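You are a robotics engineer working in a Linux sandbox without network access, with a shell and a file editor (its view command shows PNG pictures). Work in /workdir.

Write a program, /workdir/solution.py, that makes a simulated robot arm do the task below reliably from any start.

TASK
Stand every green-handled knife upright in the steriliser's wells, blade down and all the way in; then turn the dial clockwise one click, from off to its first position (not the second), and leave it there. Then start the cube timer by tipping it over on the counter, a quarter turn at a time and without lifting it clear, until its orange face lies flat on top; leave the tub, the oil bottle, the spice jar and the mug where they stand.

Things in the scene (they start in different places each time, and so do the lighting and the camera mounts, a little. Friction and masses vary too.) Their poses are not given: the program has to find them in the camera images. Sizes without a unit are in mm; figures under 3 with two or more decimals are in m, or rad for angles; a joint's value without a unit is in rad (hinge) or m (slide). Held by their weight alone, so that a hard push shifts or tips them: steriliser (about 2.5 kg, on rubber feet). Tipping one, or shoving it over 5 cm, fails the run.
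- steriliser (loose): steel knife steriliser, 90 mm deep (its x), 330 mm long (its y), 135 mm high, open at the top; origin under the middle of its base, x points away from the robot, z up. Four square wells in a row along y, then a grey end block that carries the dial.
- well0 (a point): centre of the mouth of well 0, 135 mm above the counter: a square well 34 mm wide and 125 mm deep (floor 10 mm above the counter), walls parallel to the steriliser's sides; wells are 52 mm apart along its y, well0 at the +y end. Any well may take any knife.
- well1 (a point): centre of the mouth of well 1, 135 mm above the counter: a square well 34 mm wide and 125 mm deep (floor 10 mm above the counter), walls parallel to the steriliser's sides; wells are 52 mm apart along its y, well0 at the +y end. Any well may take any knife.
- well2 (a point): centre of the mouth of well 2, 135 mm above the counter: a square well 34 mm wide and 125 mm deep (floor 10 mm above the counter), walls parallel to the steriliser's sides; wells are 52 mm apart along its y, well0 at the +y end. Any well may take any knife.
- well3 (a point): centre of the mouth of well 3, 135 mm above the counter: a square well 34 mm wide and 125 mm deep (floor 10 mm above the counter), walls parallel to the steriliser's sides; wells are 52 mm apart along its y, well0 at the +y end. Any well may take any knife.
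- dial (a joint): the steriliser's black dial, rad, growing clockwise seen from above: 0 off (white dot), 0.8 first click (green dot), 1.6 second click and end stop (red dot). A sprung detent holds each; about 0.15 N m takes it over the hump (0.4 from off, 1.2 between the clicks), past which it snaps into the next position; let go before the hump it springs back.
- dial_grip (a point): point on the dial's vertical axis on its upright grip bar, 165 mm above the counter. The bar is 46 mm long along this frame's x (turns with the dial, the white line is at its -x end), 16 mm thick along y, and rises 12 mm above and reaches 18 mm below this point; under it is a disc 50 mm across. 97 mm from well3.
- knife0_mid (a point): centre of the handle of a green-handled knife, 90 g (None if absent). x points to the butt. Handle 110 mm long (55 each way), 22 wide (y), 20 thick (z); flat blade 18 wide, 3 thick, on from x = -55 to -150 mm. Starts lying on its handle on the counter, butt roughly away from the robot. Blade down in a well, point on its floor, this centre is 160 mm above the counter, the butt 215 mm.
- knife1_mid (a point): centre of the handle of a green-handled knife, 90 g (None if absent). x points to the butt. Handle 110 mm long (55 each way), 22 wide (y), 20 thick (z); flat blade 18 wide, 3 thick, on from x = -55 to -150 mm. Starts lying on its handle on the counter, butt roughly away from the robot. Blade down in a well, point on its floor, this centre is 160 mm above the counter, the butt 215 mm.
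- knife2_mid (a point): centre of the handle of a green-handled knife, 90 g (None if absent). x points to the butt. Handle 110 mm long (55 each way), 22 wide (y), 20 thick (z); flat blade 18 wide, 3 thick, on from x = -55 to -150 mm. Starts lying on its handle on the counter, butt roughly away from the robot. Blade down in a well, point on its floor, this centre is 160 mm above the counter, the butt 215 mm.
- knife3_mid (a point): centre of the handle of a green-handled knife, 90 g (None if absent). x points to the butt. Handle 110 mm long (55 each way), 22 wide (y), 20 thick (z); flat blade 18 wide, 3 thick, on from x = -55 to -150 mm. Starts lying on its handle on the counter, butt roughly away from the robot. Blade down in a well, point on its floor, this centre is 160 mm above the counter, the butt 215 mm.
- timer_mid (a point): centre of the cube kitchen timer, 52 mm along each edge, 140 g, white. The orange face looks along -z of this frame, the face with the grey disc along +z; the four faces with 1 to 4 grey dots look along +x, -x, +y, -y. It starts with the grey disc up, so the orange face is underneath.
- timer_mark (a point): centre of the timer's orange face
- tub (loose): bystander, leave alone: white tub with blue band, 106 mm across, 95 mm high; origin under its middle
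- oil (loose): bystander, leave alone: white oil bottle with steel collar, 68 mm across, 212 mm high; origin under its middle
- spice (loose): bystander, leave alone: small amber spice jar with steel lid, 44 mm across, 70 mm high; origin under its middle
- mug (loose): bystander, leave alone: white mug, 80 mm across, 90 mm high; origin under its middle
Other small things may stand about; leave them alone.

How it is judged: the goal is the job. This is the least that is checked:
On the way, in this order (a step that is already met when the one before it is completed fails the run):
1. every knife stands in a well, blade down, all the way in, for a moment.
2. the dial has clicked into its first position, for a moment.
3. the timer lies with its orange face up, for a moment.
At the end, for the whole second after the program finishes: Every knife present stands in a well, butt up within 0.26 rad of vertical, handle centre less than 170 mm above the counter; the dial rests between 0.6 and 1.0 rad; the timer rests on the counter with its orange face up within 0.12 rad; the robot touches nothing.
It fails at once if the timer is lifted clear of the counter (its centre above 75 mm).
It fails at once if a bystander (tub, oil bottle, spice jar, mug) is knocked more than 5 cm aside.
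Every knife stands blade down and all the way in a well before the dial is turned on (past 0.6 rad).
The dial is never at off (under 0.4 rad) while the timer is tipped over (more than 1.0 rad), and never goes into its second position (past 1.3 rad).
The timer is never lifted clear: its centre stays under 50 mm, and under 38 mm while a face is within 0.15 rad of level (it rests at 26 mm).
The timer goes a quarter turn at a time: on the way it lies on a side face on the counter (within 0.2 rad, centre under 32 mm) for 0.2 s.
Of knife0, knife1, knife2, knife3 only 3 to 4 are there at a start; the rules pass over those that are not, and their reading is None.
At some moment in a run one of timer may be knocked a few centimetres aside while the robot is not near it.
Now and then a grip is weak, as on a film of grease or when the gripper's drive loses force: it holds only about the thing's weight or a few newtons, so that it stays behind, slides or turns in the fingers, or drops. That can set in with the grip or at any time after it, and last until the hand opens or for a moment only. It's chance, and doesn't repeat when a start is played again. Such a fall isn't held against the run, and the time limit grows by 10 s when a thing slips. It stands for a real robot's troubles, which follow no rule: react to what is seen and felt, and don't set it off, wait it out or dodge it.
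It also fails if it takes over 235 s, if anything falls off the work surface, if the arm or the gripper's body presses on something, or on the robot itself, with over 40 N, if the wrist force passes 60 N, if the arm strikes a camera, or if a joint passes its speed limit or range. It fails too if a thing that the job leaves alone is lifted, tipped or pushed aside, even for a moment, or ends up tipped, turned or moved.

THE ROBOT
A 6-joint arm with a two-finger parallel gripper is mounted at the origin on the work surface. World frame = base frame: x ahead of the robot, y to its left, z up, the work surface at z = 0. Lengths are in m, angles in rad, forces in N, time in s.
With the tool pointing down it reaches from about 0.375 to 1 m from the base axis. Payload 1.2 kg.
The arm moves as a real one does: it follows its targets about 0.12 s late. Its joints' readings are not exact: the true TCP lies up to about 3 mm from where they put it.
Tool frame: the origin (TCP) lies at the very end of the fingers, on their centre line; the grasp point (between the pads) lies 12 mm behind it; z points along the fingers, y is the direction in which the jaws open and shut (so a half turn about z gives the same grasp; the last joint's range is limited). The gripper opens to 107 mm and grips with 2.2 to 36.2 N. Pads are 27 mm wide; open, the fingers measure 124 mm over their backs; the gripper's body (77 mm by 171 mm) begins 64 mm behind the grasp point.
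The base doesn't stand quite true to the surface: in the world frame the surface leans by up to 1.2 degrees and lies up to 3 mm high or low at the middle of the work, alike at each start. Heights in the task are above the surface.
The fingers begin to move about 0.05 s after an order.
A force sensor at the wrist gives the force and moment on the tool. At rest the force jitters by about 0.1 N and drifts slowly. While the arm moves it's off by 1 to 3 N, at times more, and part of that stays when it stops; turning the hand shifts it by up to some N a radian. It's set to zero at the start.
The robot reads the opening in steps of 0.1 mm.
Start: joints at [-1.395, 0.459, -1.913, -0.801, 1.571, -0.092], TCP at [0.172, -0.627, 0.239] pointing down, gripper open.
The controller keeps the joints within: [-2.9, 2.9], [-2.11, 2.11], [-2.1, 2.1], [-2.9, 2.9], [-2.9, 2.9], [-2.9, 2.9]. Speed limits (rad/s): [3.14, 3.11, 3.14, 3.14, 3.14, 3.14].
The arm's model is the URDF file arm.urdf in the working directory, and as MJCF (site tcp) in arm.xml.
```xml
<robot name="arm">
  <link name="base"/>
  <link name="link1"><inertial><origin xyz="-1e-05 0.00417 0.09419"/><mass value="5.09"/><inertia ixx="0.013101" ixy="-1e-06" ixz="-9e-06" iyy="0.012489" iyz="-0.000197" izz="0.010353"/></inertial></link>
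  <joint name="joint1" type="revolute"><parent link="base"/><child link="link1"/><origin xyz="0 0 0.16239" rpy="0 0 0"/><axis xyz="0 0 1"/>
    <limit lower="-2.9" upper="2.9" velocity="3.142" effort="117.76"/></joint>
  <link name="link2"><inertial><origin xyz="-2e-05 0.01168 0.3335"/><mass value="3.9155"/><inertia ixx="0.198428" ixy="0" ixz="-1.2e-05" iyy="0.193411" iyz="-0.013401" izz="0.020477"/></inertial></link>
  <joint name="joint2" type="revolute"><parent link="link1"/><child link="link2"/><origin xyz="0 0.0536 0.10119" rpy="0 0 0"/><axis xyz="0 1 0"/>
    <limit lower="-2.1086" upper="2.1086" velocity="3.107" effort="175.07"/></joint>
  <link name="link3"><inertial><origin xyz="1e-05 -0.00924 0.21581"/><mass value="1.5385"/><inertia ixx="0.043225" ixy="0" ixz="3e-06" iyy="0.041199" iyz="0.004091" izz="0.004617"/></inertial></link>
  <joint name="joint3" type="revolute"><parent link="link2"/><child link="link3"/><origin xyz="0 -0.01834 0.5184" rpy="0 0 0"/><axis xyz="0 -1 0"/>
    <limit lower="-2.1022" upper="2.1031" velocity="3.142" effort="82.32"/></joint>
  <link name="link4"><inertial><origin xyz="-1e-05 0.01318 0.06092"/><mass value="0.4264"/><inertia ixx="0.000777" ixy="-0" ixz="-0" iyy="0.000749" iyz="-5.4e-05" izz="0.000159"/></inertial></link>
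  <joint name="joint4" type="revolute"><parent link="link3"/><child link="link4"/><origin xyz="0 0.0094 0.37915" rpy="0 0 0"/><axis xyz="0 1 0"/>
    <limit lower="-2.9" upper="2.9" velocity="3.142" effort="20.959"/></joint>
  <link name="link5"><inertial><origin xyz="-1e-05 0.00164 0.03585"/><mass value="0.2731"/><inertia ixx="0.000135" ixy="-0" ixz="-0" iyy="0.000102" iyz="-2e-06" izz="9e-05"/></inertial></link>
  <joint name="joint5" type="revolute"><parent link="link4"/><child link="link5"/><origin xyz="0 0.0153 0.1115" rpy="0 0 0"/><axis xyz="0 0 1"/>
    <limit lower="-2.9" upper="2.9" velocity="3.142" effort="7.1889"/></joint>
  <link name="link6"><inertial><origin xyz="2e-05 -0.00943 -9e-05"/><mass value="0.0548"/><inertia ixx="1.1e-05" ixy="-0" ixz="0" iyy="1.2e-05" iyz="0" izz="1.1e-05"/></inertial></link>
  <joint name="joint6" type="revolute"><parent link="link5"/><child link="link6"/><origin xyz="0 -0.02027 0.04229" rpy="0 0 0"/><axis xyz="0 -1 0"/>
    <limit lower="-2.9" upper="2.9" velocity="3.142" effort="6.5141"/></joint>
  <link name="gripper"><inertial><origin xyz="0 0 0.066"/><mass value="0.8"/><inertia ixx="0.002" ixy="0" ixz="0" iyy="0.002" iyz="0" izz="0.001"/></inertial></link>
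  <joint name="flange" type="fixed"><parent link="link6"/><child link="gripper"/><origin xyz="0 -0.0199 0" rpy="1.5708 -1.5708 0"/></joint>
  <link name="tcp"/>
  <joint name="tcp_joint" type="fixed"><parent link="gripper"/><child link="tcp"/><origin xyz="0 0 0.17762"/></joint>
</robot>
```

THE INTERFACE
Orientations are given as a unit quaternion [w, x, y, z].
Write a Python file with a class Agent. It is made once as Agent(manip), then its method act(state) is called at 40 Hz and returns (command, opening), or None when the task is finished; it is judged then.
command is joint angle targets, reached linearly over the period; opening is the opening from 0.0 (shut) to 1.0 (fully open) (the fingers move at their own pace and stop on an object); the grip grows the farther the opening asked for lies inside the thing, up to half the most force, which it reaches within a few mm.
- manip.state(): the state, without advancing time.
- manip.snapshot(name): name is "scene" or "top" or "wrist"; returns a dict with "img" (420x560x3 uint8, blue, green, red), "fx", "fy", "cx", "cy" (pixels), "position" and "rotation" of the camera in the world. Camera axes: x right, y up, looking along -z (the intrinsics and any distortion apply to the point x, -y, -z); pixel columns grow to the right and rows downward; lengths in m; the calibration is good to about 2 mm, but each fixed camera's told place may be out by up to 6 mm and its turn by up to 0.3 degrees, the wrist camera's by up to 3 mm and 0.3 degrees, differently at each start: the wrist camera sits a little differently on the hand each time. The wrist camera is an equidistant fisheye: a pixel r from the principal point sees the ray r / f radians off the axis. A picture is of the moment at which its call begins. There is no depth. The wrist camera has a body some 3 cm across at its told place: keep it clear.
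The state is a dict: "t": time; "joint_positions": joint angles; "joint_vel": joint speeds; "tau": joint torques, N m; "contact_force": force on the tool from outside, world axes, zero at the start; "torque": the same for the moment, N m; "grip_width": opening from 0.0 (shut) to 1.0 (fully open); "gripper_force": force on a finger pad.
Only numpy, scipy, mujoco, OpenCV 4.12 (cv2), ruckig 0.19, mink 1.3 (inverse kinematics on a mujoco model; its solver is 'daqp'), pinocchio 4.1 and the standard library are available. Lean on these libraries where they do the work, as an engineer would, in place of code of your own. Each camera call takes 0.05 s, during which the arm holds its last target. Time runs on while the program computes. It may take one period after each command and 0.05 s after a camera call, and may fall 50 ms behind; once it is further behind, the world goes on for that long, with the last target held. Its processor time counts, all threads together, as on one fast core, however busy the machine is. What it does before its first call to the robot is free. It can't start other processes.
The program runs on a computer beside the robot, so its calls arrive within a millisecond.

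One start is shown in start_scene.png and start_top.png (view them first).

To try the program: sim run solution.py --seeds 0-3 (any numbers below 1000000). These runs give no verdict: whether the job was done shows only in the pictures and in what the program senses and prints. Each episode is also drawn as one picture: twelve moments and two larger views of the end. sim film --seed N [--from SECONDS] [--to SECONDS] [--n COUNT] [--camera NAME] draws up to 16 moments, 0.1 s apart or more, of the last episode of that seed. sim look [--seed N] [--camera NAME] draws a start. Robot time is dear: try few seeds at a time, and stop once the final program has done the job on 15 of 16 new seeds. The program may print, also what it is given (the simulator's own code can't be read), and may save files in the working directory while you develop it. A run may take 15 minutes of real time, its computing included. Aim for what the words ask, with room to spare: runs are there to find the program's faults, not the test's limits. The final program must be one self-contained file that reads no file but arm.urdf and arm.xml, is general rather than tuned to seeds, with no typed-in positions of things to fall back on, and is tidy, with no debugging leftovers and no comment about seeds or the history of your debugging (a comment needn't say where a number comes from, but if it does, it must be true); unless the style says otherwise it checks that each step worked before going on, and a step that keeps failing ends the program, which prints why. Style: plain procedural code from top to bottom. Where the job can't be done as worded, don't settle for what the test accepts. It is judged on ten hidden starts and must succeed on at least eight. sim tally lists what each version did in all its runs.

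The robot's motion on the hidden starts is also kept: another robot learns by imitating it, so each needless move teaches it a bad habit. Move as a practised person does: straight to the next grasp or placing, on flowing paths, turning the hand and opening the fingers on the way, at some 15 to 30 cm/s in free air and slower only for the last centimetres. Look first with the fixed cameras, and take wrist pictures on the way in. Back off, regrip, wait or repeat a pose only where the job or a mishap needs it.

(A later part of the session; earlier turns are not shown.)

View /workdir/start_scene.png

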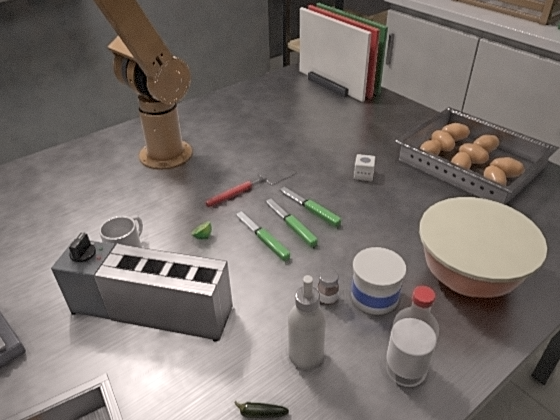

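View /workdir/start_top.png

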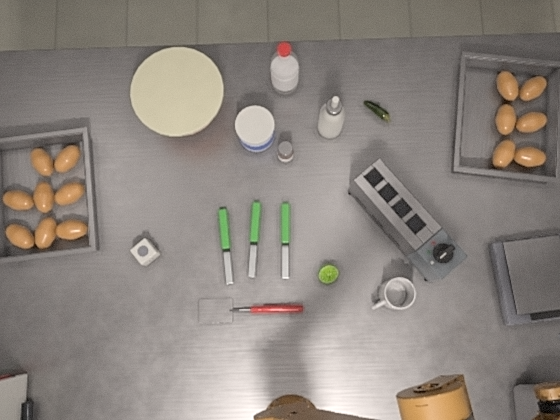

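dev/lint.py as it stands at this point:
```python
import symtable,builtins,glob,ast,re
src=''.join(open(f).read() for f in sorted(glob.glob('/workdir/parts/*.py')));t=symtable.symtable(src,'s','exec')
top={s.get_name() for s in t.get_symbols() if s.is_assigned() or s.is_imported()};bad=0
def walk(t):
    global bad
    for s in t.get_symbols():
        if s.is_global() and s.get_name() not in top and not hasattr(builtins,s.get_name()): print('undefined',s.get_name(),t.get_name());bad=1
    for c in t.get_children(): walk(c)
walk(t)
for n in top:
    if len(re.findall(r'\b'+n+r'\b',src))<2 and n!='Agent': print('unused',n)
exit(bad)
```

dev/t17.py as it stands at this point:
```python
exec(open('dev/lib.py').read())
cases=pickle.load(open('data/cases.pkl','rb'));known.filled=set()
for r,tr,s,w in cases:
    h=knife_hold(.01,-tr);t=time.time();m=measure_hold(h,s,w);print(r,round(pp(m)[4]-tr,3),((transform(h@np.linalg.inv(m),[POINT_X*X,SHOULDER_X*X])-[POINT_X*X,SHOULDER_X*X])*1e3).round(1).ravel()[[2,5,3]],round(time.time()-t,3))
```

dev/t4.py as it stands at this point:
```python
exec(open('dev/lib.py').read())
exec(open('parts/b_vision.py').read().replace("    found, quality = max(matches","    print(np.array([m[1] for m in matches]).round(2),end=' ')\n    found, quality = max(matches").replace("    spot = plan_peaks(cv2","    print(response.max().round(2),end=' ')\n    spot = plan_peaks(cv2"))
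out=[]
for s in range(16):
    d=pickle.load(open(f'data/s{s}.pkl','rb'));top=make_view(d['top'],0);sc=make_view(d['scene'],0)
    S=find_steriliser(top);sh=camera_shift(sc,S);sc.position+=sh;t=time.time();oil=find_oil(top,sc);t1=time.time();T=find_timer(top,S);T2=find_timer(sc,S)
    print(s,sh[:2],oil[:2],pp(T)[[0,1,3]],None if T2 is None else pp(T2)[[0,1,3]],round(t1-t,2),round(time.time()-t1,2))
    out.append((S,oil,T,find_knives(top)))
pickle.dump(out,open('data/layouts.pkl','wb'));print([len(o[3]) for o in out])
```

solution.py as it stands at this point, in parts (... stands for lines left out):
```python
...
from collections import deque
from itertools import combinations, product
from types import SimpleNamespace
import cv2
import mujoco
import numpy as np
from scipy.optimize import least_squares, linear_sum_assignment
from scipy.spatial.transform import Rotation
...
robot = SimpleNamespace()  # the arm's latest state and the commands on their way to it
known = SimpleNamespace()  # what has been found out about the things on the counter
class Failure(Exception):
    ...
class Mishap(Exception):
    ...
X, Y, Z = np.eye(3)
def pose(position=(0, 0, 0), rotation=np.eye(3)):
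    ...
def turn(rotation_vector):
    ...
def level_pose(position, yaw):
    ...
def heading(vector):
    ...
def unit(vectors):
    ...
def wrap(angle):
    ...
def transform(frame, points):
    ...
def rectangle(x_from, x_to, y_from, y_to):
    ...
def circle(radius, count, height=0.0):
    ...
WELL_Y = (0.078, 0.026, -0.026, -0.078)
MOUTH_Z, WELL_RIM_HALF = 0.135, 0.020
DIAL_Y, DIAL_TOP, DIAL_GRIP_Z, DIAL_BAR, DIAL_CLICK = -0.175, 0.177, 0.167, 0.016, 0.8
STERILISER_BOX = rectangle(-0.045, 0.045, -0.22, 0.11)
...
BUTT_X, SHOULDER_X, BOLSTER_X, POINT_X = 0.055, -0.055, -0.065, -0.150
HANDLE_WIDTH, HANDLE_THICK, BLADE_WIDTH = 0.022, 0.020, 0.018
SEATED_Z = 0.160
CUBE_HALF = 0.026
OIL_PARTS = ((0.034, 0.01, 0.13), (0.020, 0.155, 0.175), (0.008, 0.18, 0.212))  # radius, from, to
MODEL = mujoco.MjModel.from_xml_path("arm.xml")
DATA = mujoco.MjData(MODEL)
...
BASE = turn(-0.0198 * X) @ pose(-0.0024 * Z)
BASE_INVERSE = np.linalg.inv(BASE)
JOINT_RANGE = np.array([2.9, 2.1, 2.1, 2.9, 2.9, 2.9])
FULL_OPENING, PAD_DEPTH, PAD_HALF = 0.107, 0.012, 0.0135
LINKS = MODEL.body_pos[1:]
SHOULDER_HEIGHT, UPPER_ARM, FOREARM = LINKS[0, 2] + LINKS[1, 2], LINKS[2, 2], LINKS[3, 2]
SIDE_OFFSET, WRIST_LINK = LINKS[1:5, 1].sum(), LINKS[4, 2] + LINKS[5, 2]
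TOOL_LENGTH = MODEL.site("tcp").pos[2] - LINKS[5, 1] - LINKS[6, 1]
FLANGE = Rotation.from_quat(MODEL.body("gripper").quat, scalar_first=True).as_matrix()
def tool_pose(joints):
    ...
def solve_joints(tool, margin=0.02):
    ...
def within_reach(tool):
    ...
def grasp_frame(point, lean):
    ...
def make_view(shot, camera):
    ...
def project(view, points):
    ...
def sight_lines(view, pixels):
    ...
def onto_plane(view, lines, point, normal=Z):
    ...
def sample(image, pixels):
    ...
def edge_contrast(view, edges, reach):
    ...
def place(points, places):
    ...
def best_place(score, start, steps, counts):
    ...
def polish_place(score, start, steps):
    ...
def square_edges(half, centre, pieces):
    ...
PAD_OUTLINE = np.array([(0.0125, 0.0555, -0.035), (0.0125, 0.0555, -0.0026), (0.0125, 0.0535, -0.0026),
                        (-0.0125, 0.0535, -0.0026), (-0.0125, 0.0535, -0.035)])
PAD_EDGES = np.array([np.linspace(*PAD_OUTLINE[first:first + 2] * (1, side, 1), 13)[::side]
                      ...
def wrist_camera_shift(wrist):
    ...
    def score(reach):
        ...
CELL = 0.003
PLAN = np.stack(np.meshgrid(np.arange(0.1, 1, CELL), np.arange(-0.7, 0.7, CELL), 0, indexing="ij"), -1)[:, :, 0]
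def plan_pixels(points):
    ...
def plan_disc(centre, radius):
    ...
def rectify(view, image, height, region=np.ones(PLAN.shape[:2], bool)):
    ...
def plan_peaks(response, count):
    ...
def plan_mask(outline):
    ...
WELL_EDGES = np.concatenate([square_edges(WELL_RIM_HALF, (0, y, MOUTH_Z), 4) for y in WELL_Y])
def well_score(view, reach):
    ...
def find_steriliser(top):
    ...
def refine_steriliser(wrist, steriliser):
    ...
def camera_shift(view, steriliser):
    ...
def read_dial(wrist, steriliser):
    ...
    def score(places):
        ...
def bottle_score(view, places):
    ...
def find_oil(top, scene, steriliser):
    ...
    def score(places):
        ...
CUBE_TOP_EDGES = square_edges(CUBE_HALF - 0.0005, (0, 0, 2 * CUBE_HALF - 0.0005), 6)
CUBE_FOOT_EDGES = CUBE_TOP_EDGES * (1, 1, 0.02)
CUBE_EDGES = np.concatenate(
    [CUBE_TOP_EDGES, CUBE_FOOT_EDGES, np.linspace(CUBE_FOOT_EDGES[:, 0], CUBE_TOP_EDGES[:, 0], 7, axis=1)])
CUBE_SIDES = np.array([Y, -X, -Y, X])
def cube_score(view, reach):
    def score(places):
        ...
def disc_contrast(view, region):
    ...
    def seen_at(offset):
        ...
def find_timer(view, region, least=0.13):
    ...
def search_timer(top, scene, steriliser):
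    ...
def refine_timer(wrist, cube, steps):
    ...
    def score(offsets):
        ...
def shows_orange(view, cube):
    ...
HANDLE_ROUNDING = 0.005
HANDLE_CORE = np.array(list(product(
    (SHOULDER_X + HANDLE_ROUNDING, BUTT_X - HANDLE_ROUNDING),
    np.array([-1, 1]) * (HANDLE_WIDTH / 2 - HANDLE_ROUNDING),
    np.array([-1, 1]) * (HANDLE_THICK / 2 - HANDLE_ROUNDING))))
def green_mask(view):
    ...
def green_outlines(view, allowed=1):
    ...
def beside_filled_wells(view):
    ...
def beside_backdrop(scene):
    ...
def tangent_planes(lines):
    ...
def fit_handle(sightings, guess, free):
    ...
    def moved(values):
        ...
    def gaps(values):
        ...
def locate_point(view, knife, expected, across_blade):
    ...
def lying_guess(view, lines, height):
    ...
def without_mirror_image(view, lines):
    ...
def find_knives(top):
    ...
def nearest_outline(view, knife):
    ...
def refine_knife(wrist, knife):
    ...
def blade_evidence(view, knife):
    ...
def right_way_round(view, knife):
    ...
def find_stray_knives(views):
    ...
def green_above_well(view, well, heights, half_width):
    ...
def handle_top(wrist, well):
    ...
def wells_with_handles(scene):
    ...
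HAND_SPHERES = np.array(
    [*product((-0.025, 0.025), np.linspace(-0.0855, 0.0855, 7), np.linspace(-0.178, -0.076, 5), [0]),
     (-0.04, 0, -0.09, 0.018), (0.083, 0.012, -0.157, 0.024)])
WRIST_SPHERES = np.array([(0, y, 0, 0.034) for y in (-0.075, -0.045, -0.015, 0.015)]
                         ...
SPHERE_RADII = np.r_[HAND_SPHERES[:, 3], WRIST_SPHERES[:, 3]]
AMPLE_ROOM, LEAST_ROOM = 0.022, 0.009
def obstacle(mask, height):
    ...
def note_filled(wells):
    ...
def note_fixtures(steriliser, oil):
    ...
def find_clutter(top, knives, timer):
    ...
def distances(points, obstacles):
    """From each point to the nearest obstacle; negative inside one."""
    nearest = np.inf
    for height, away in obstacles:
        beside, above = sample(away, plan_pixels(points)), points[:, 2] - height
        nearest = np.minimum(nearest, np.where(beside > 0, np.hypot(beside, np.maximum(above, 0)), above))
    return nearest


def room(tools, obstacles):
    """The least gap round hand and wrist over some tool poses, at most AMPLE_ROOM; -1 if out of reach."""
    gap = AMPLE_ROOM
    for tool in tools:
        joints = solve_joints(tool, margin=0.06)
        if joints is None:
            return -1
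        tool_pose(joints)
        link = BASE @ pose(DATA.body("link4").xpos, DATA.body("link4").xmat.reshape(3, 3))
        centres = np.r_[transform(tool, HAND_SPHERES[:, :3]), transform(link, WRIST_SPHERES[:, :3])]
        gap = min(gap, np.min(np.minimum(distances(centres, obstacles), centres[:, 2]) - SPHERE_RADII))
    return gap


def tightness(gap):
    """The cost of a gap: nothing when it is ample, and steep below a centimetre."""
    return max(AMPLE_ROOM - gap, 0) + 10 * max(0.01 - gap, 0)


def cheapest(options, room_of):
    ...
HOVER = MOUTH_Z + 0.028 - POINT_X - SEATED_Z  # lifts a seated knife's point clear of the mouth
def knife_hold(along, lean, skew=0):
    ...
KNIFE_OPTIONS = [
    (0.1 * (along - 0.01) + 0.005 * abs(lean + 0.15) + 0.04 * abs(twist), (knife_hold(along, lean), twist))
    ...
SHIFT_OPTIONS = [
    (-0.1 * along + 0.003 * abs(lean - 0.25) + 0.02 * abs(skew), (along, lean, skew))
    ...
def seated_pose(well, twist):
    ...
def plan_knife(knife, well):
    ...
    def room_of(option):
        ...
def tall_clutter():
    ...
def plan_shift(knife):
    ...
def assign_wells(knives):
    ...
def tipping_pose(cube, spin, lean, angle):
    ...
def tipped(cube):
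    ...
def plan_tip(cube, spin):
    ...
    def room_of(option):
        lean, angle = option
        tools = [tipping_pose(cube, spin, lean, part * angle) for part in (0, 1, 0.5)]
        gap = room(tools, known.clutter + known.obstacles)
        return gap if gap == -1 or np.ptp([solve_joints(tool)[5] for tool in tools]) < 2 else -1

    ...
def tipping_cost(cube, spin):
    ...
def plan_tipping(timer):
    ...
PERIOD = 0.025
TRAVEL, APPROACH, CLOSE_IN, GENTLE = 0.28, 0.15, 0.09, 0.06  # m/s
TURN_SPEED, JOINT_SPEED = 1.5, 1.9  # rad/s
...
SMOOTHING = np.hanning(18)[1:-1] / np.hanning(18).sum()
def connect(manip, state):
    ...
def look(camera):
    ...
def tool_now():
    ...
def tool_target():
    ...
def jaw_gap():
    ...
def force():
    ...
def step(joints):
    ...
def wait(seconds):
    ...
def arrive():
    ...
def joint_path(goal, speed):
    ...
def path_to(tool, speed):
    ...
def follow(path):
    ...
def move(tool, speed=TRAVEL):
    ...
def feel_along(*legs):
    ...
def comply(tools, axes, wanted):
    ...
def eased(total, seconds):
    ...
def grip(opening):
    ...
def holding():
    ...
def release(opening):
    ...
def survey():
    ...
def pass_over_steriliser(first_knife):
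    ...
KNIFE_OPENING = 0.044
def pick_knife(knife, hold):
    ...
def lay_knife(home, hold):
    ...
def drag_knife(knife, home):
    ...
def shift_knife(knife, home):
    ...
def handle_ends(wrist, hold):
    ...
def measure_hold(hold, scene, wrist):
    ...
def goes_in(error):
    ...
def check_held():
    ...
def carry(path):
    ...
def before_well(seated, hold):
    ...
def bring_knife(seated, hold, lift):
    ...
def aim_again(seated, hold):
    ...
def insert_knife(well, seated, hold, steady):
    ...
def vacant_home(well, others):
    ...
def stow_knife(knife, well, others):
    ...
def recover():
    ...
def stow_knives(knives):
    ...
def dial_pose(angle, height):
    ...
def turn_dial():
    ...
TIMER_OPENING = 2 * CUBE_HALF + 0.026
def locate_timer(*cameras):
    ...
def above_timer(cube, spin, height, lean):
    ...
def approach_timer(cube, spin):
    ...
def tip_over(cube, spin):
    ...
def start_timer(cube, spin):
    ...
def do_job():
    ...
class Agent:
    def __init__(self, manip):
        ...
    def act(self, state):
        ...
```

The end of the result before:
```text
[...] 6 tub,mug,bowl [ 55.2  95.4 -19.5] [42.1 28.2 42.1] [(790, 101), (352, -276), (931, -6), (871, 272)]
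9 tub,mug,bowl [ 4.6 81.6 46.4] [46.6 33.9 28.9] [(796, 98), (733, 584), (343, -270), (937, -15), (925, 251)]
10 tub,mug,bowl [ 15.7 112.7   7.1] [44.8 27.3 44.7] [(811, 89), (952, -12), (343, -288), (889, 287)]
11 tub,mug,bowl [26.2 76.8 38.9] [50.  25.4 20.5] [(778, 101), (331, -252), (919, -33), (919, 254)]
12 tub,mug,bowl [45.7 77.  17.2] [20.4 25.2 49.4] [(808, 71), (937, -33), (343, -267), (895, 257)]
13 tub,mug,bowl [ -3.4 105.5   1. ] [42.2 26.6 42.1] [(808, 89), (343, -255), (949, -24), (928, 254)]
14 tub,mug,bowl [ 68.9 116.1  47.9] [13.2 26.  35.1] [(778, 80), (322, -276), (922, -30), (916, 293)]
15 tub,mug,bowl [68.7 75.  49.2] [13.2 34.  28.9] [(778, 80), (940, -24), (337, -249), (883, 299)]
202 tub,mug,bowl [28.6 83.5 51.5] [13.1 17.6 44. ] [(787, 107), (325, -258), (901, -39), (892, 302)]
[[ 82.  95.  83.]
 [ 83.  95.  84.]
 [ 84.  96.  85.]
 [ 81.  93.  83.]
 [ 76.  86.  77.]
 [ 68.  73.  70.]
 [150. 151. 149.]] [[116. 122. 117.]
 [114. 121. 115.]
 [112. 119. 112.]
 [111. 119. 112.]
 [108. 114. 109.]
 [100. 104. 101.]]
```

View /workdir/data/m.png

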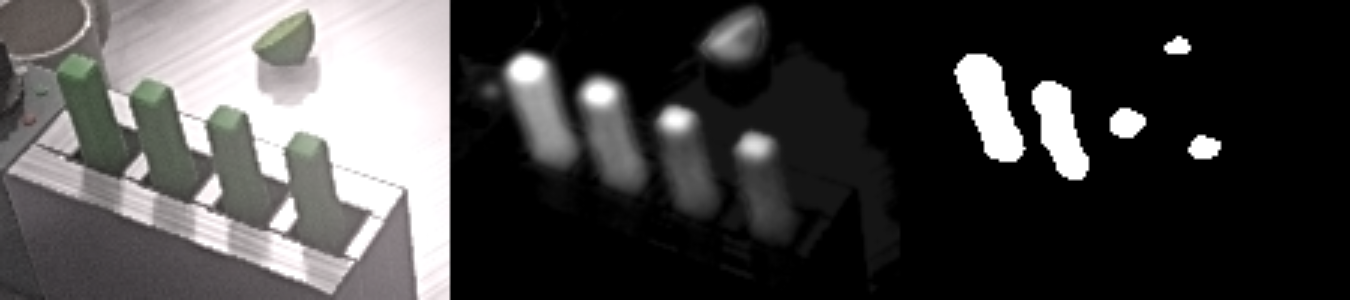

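```bash
cd /workdir && cat > dev/t34.py <<'E'
exec(open('dev/lib.py').read())
rng=np.random.default_rng(0);A=[]
def gap(Q,O):
    g=1
    for q in Q:
        tool=tool_pose(q);link=BASE@pose(DATA.body("link4").xpos,DATA.body("link4").xmat.reshape(3,3))
        c=np.r_[transform(tool,HAND_SPHERES[:,:3]),transform(link,WRIST_SPHERES[:,:3])];g=min(g,(distances(c,O)-SPHERE_RADII).min())
    return g*1e3
for s in range(16):
    d=pickle.load(open(f'data/s{s}.pkl','rb'));connect(SimpleNamespace(snapshot=d.get,state=lambda:d['st']),d['st']);survey();note_filled({0,1,2,3})
    for n in range(20):
        a=rng.uniform(0,6.28);p=np.r_[rng.uniform(.42,.52),rng.uniform(.35,.39),0]+rng.uniform(0,.06)*np.array([np.cos(a),np.sin(a),0])
        t=time.time();c,sp=plan_tipping(level_pose(p,rng.uniform(0,1.57)));t=time.time()-t;row=[s,*p[:2],np.degrees(heading(c[:,0])),sp];Q=[solve_joints(dial_pose(.8,.255))]
        def go(T):robot.targets.append(Q[-1]);Q.extend(path_to(T,.28))
        for k,cc in enumerate((c,tipped(c))):
            cost,(l,an)=plan_tip(cc,sp);row+=[np.degrees(an)]
            if k==0: go(above_timer(c,sp,.13,.1));go(above_timer(c,sp,.07,l/2))
            go(tipping_pose(cc,sp,l,0));Q+=[solve_joints(tipping_pose(cc,sp,l,x)) for x in np.linspace(0,an,13)]
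        go(above_timer(tipped(cc),sp,.1,-.3))
        A.append(row+[gap(Q,known.clutter),gap(Q,known.obstacles),1e3*tipping_cost(c,sp),t])
A=np.array(A);np.set_printoptions(precision=2)
for k in(7,8):print(A[np.argsort(A[:,k])[:6]],np.percentile(A[:,k],[5,25,50]))
print(A[np.argsort(-A[:,9])[:4]],A[:,10].max(),np.unique(A[:,[5,6]].round(),return_counts=True))
E
python dev/t34.py
```

```text
[[ 13.     0.48   0.39 141.1    0.    88.    88.     2.71  39.08  15.79   0.24]
 [  2.     0.43   0.39 141.97   0.    88.    88.     6.11  32.54   6.91   0.25]
 [ 11.     0.5    0.37 148.14   0.    88.    88.     6.64  29.33  11.57   0.21]
 [ 13.     0.51   0.37 156.83   0.    78.    78.     7.76  74.87  14.35   0.25]
 [ 10.     0.46   0.4  133.5    3.14  88.    88.     8.59  25.3   12.31   0.27]
 [ 10.     0.45   0.42 129.68   0.    58.    88.    10.86  42.25  13.85   0.3 ]] [15.02 22.11 28.77]
[[  1.     0.45   0.41 123.23   0.    78.    88.    15.03  15.77  14.89   0.25]
 [  8.     0.48   0.4  -56.05   3.14  58.    78.    23.52  15.95  22.1    0.29]
 [  1.     0.42   0.41 159.78   3.14  88.    88.    18.43  16.01   8.01   0.19]
 [  6.     0.45   0.37 127.77   0.    88.    88.    34.72  17.83   2.95   0.13]
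 [ 12.     0.5    0.36 -68.68   3.14  88.    88.    19.68  18.44   7.34   0.18]
 [ 14.     0.47   0.37 -61.19   3.14  88.    78.    25.8   18.95   8.18   0.21]] [21.33 30.95 47.52]
[[   0.      0.45    0.44 -147.81    3.14   58.     58.     16.22   89.92   29.45    0.3 ]
 [   9.      0.46    0.42 -146.96    3.14   58.     58.     19.21   88.33   26.46    0.3 ]
 [   3.      0.48    0.4  -158.51    3.14   58.     58.     21.58   87.77   24.44    0.27]
 [   3.      0.47    0.4  -127.07    3.14   58.     58.     21.58   88.34   24.09    0.32]] 0.3294341564178467 (array([58., 68., 78., 88.]), array([ 37, 115, 232, 256]))
```

```bash
cd /workdir && python - <<'E'
exec(open('dev/ed.py').read())
sub('c','for part in (0, 1, 0.5)]','for part in (0, 1, 0.5, 0.25, 0.75)]')
sub('c','''    nearest = np.inf
''','''    nearest, pixels = np.inf, plan_pixels(points)[None]
''')
sub('c','sample(away, plan_pixels(points)), points','sample(away, pixels)[0], points')
span('c','    gap = AMPLE_ROOM\n','def tightness','''    centres = []
    for tool in tools:
        joints = solve_joints(tool, margin=0.06)
        if joints is None:
            return -1
        tool_pose(joints)
        link = BASE @ pose(DATA.body("link4").xpos, DATA.body("link4").xmat.reshape(3, 3))
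        centres += [transform(tool, HAND_SPHERES[:, :3]), transform(link, WRIST_SPHERES[:, :3])]
    centres = np.concatenate(centres)
    gaps = np.minimum(distances(centres, obstacles), centres[:, 2]) - np.tile(SPHERE_RADII, len(tools))
    return min(gaps.min(), AMPLE_ROOM)


''')
E
python dev/t34.py; python dev/lint.py; cat parts/*.py > solution.py; awk 'length>120' solution.py; md5sum solution.py; sim run solution.py --seeds 412,414; sim tally | tail -1
```

```text
[[ 13.     0.48   0.39 141.1    0.    88.    88.     2.71  39.08  18.45   0.23]
 [ 10.     0.46   0.4  133.5    3.14  88.    88.     8.59  25.3   12.31   0.23]
 [  2.     0.43   0.39 141.97   0.    88.    88.     8.66  32.54   8.39   0.22]
 [ 10.     0.45   0.42 129.68   0.    58.    88.    10.86  42.25  17.4    0.28]
 [  1.     0.48   0.42 142.02   0.    78.    88.    11.7   26.32  19.35   0.26]
 [ 13.     0.5    0.36 152.24   0.    88.    88.    12.14  47.64  12.23   0.2 ]] [16.17 22.19 29.61]
[[  1.     0.45   0.41 123.23   0.    78.    88.    15.03  15.77  14.89   0.23]
 [  8.     0.48   0.4  -56.05   3.14  58.    78.    23.52  15.95  22.1    0.24]
 [  1.     0.42   0.41 159.78   3.14  88.    88.    18.43  16.01   8.01   0.15]
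 [  6.     0.45   0.37 127.77   0.    88.    88.    34.72  17.83   2.95   0.12]
 [ 12.     0.5    0.36 -68.68   3.14  88.    88.    19.68  18.44   7.34   0.15]
 [ 14.     0.47   0.37 -61.19   3.14  88.    78.    25.8   18.95   8.18   0.17]] [21.33 31.   47.52]
[[   0.      0.45    0.44 -147.81    3.14   58.     58.     16.22   89.92   29.45    0.26]
 [   9.      0.46    0.42 -146.96    3.14   58.     58.     19.21   88.33   26.46    0.27]
 [   3.      0.48    0.4  -158.51    3.14   58.     58.     21.58   87.77   24.44    0.22]
 [   3.      0.47    0.4  -127.07    3.14   58.     58.     21.58   88.34   24.09    0.31]] 0.31716179847717285 (array([58., 68., 78., 88.]), array([ 37, 119, 229, 255]))
358716e26ca5deb131a6bcb1a50cc268  solution.py
seed 412: ran (52.36 s, 0.73 s of it while the program computed)
  peaks (forces smoothed over 0.04 s; joint_speed as a share of its limit): {'wrist_N': 6.73, 'joint_speed': 0.61}
  printed:
    done: 4 knives in the wells, dial at its first click, timer orange face up
seed 414: ran (44.77 s, 0.62 s of it while the program computed)
  peaks (forces smoothed over 0.04 s; joint_speed as a share of its limit): {'wrist_N': 7.14, 'joint_speed': 0.61}
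  printed:
    done: 3 knives in the wells, dial at its first click, timer orange face up
seed 412 drawn, picture: /workdir/pics/film_86_412.png
seed 414 drawn, picture: /workdir/pics/film_86_414.png
2 run
version 22, solution.py as it stands: 2 runs, on seeds 412,414; peak wrist force 7 N, highest fall 2 mm, largest shift of a thing to be left alone 0 mm
```

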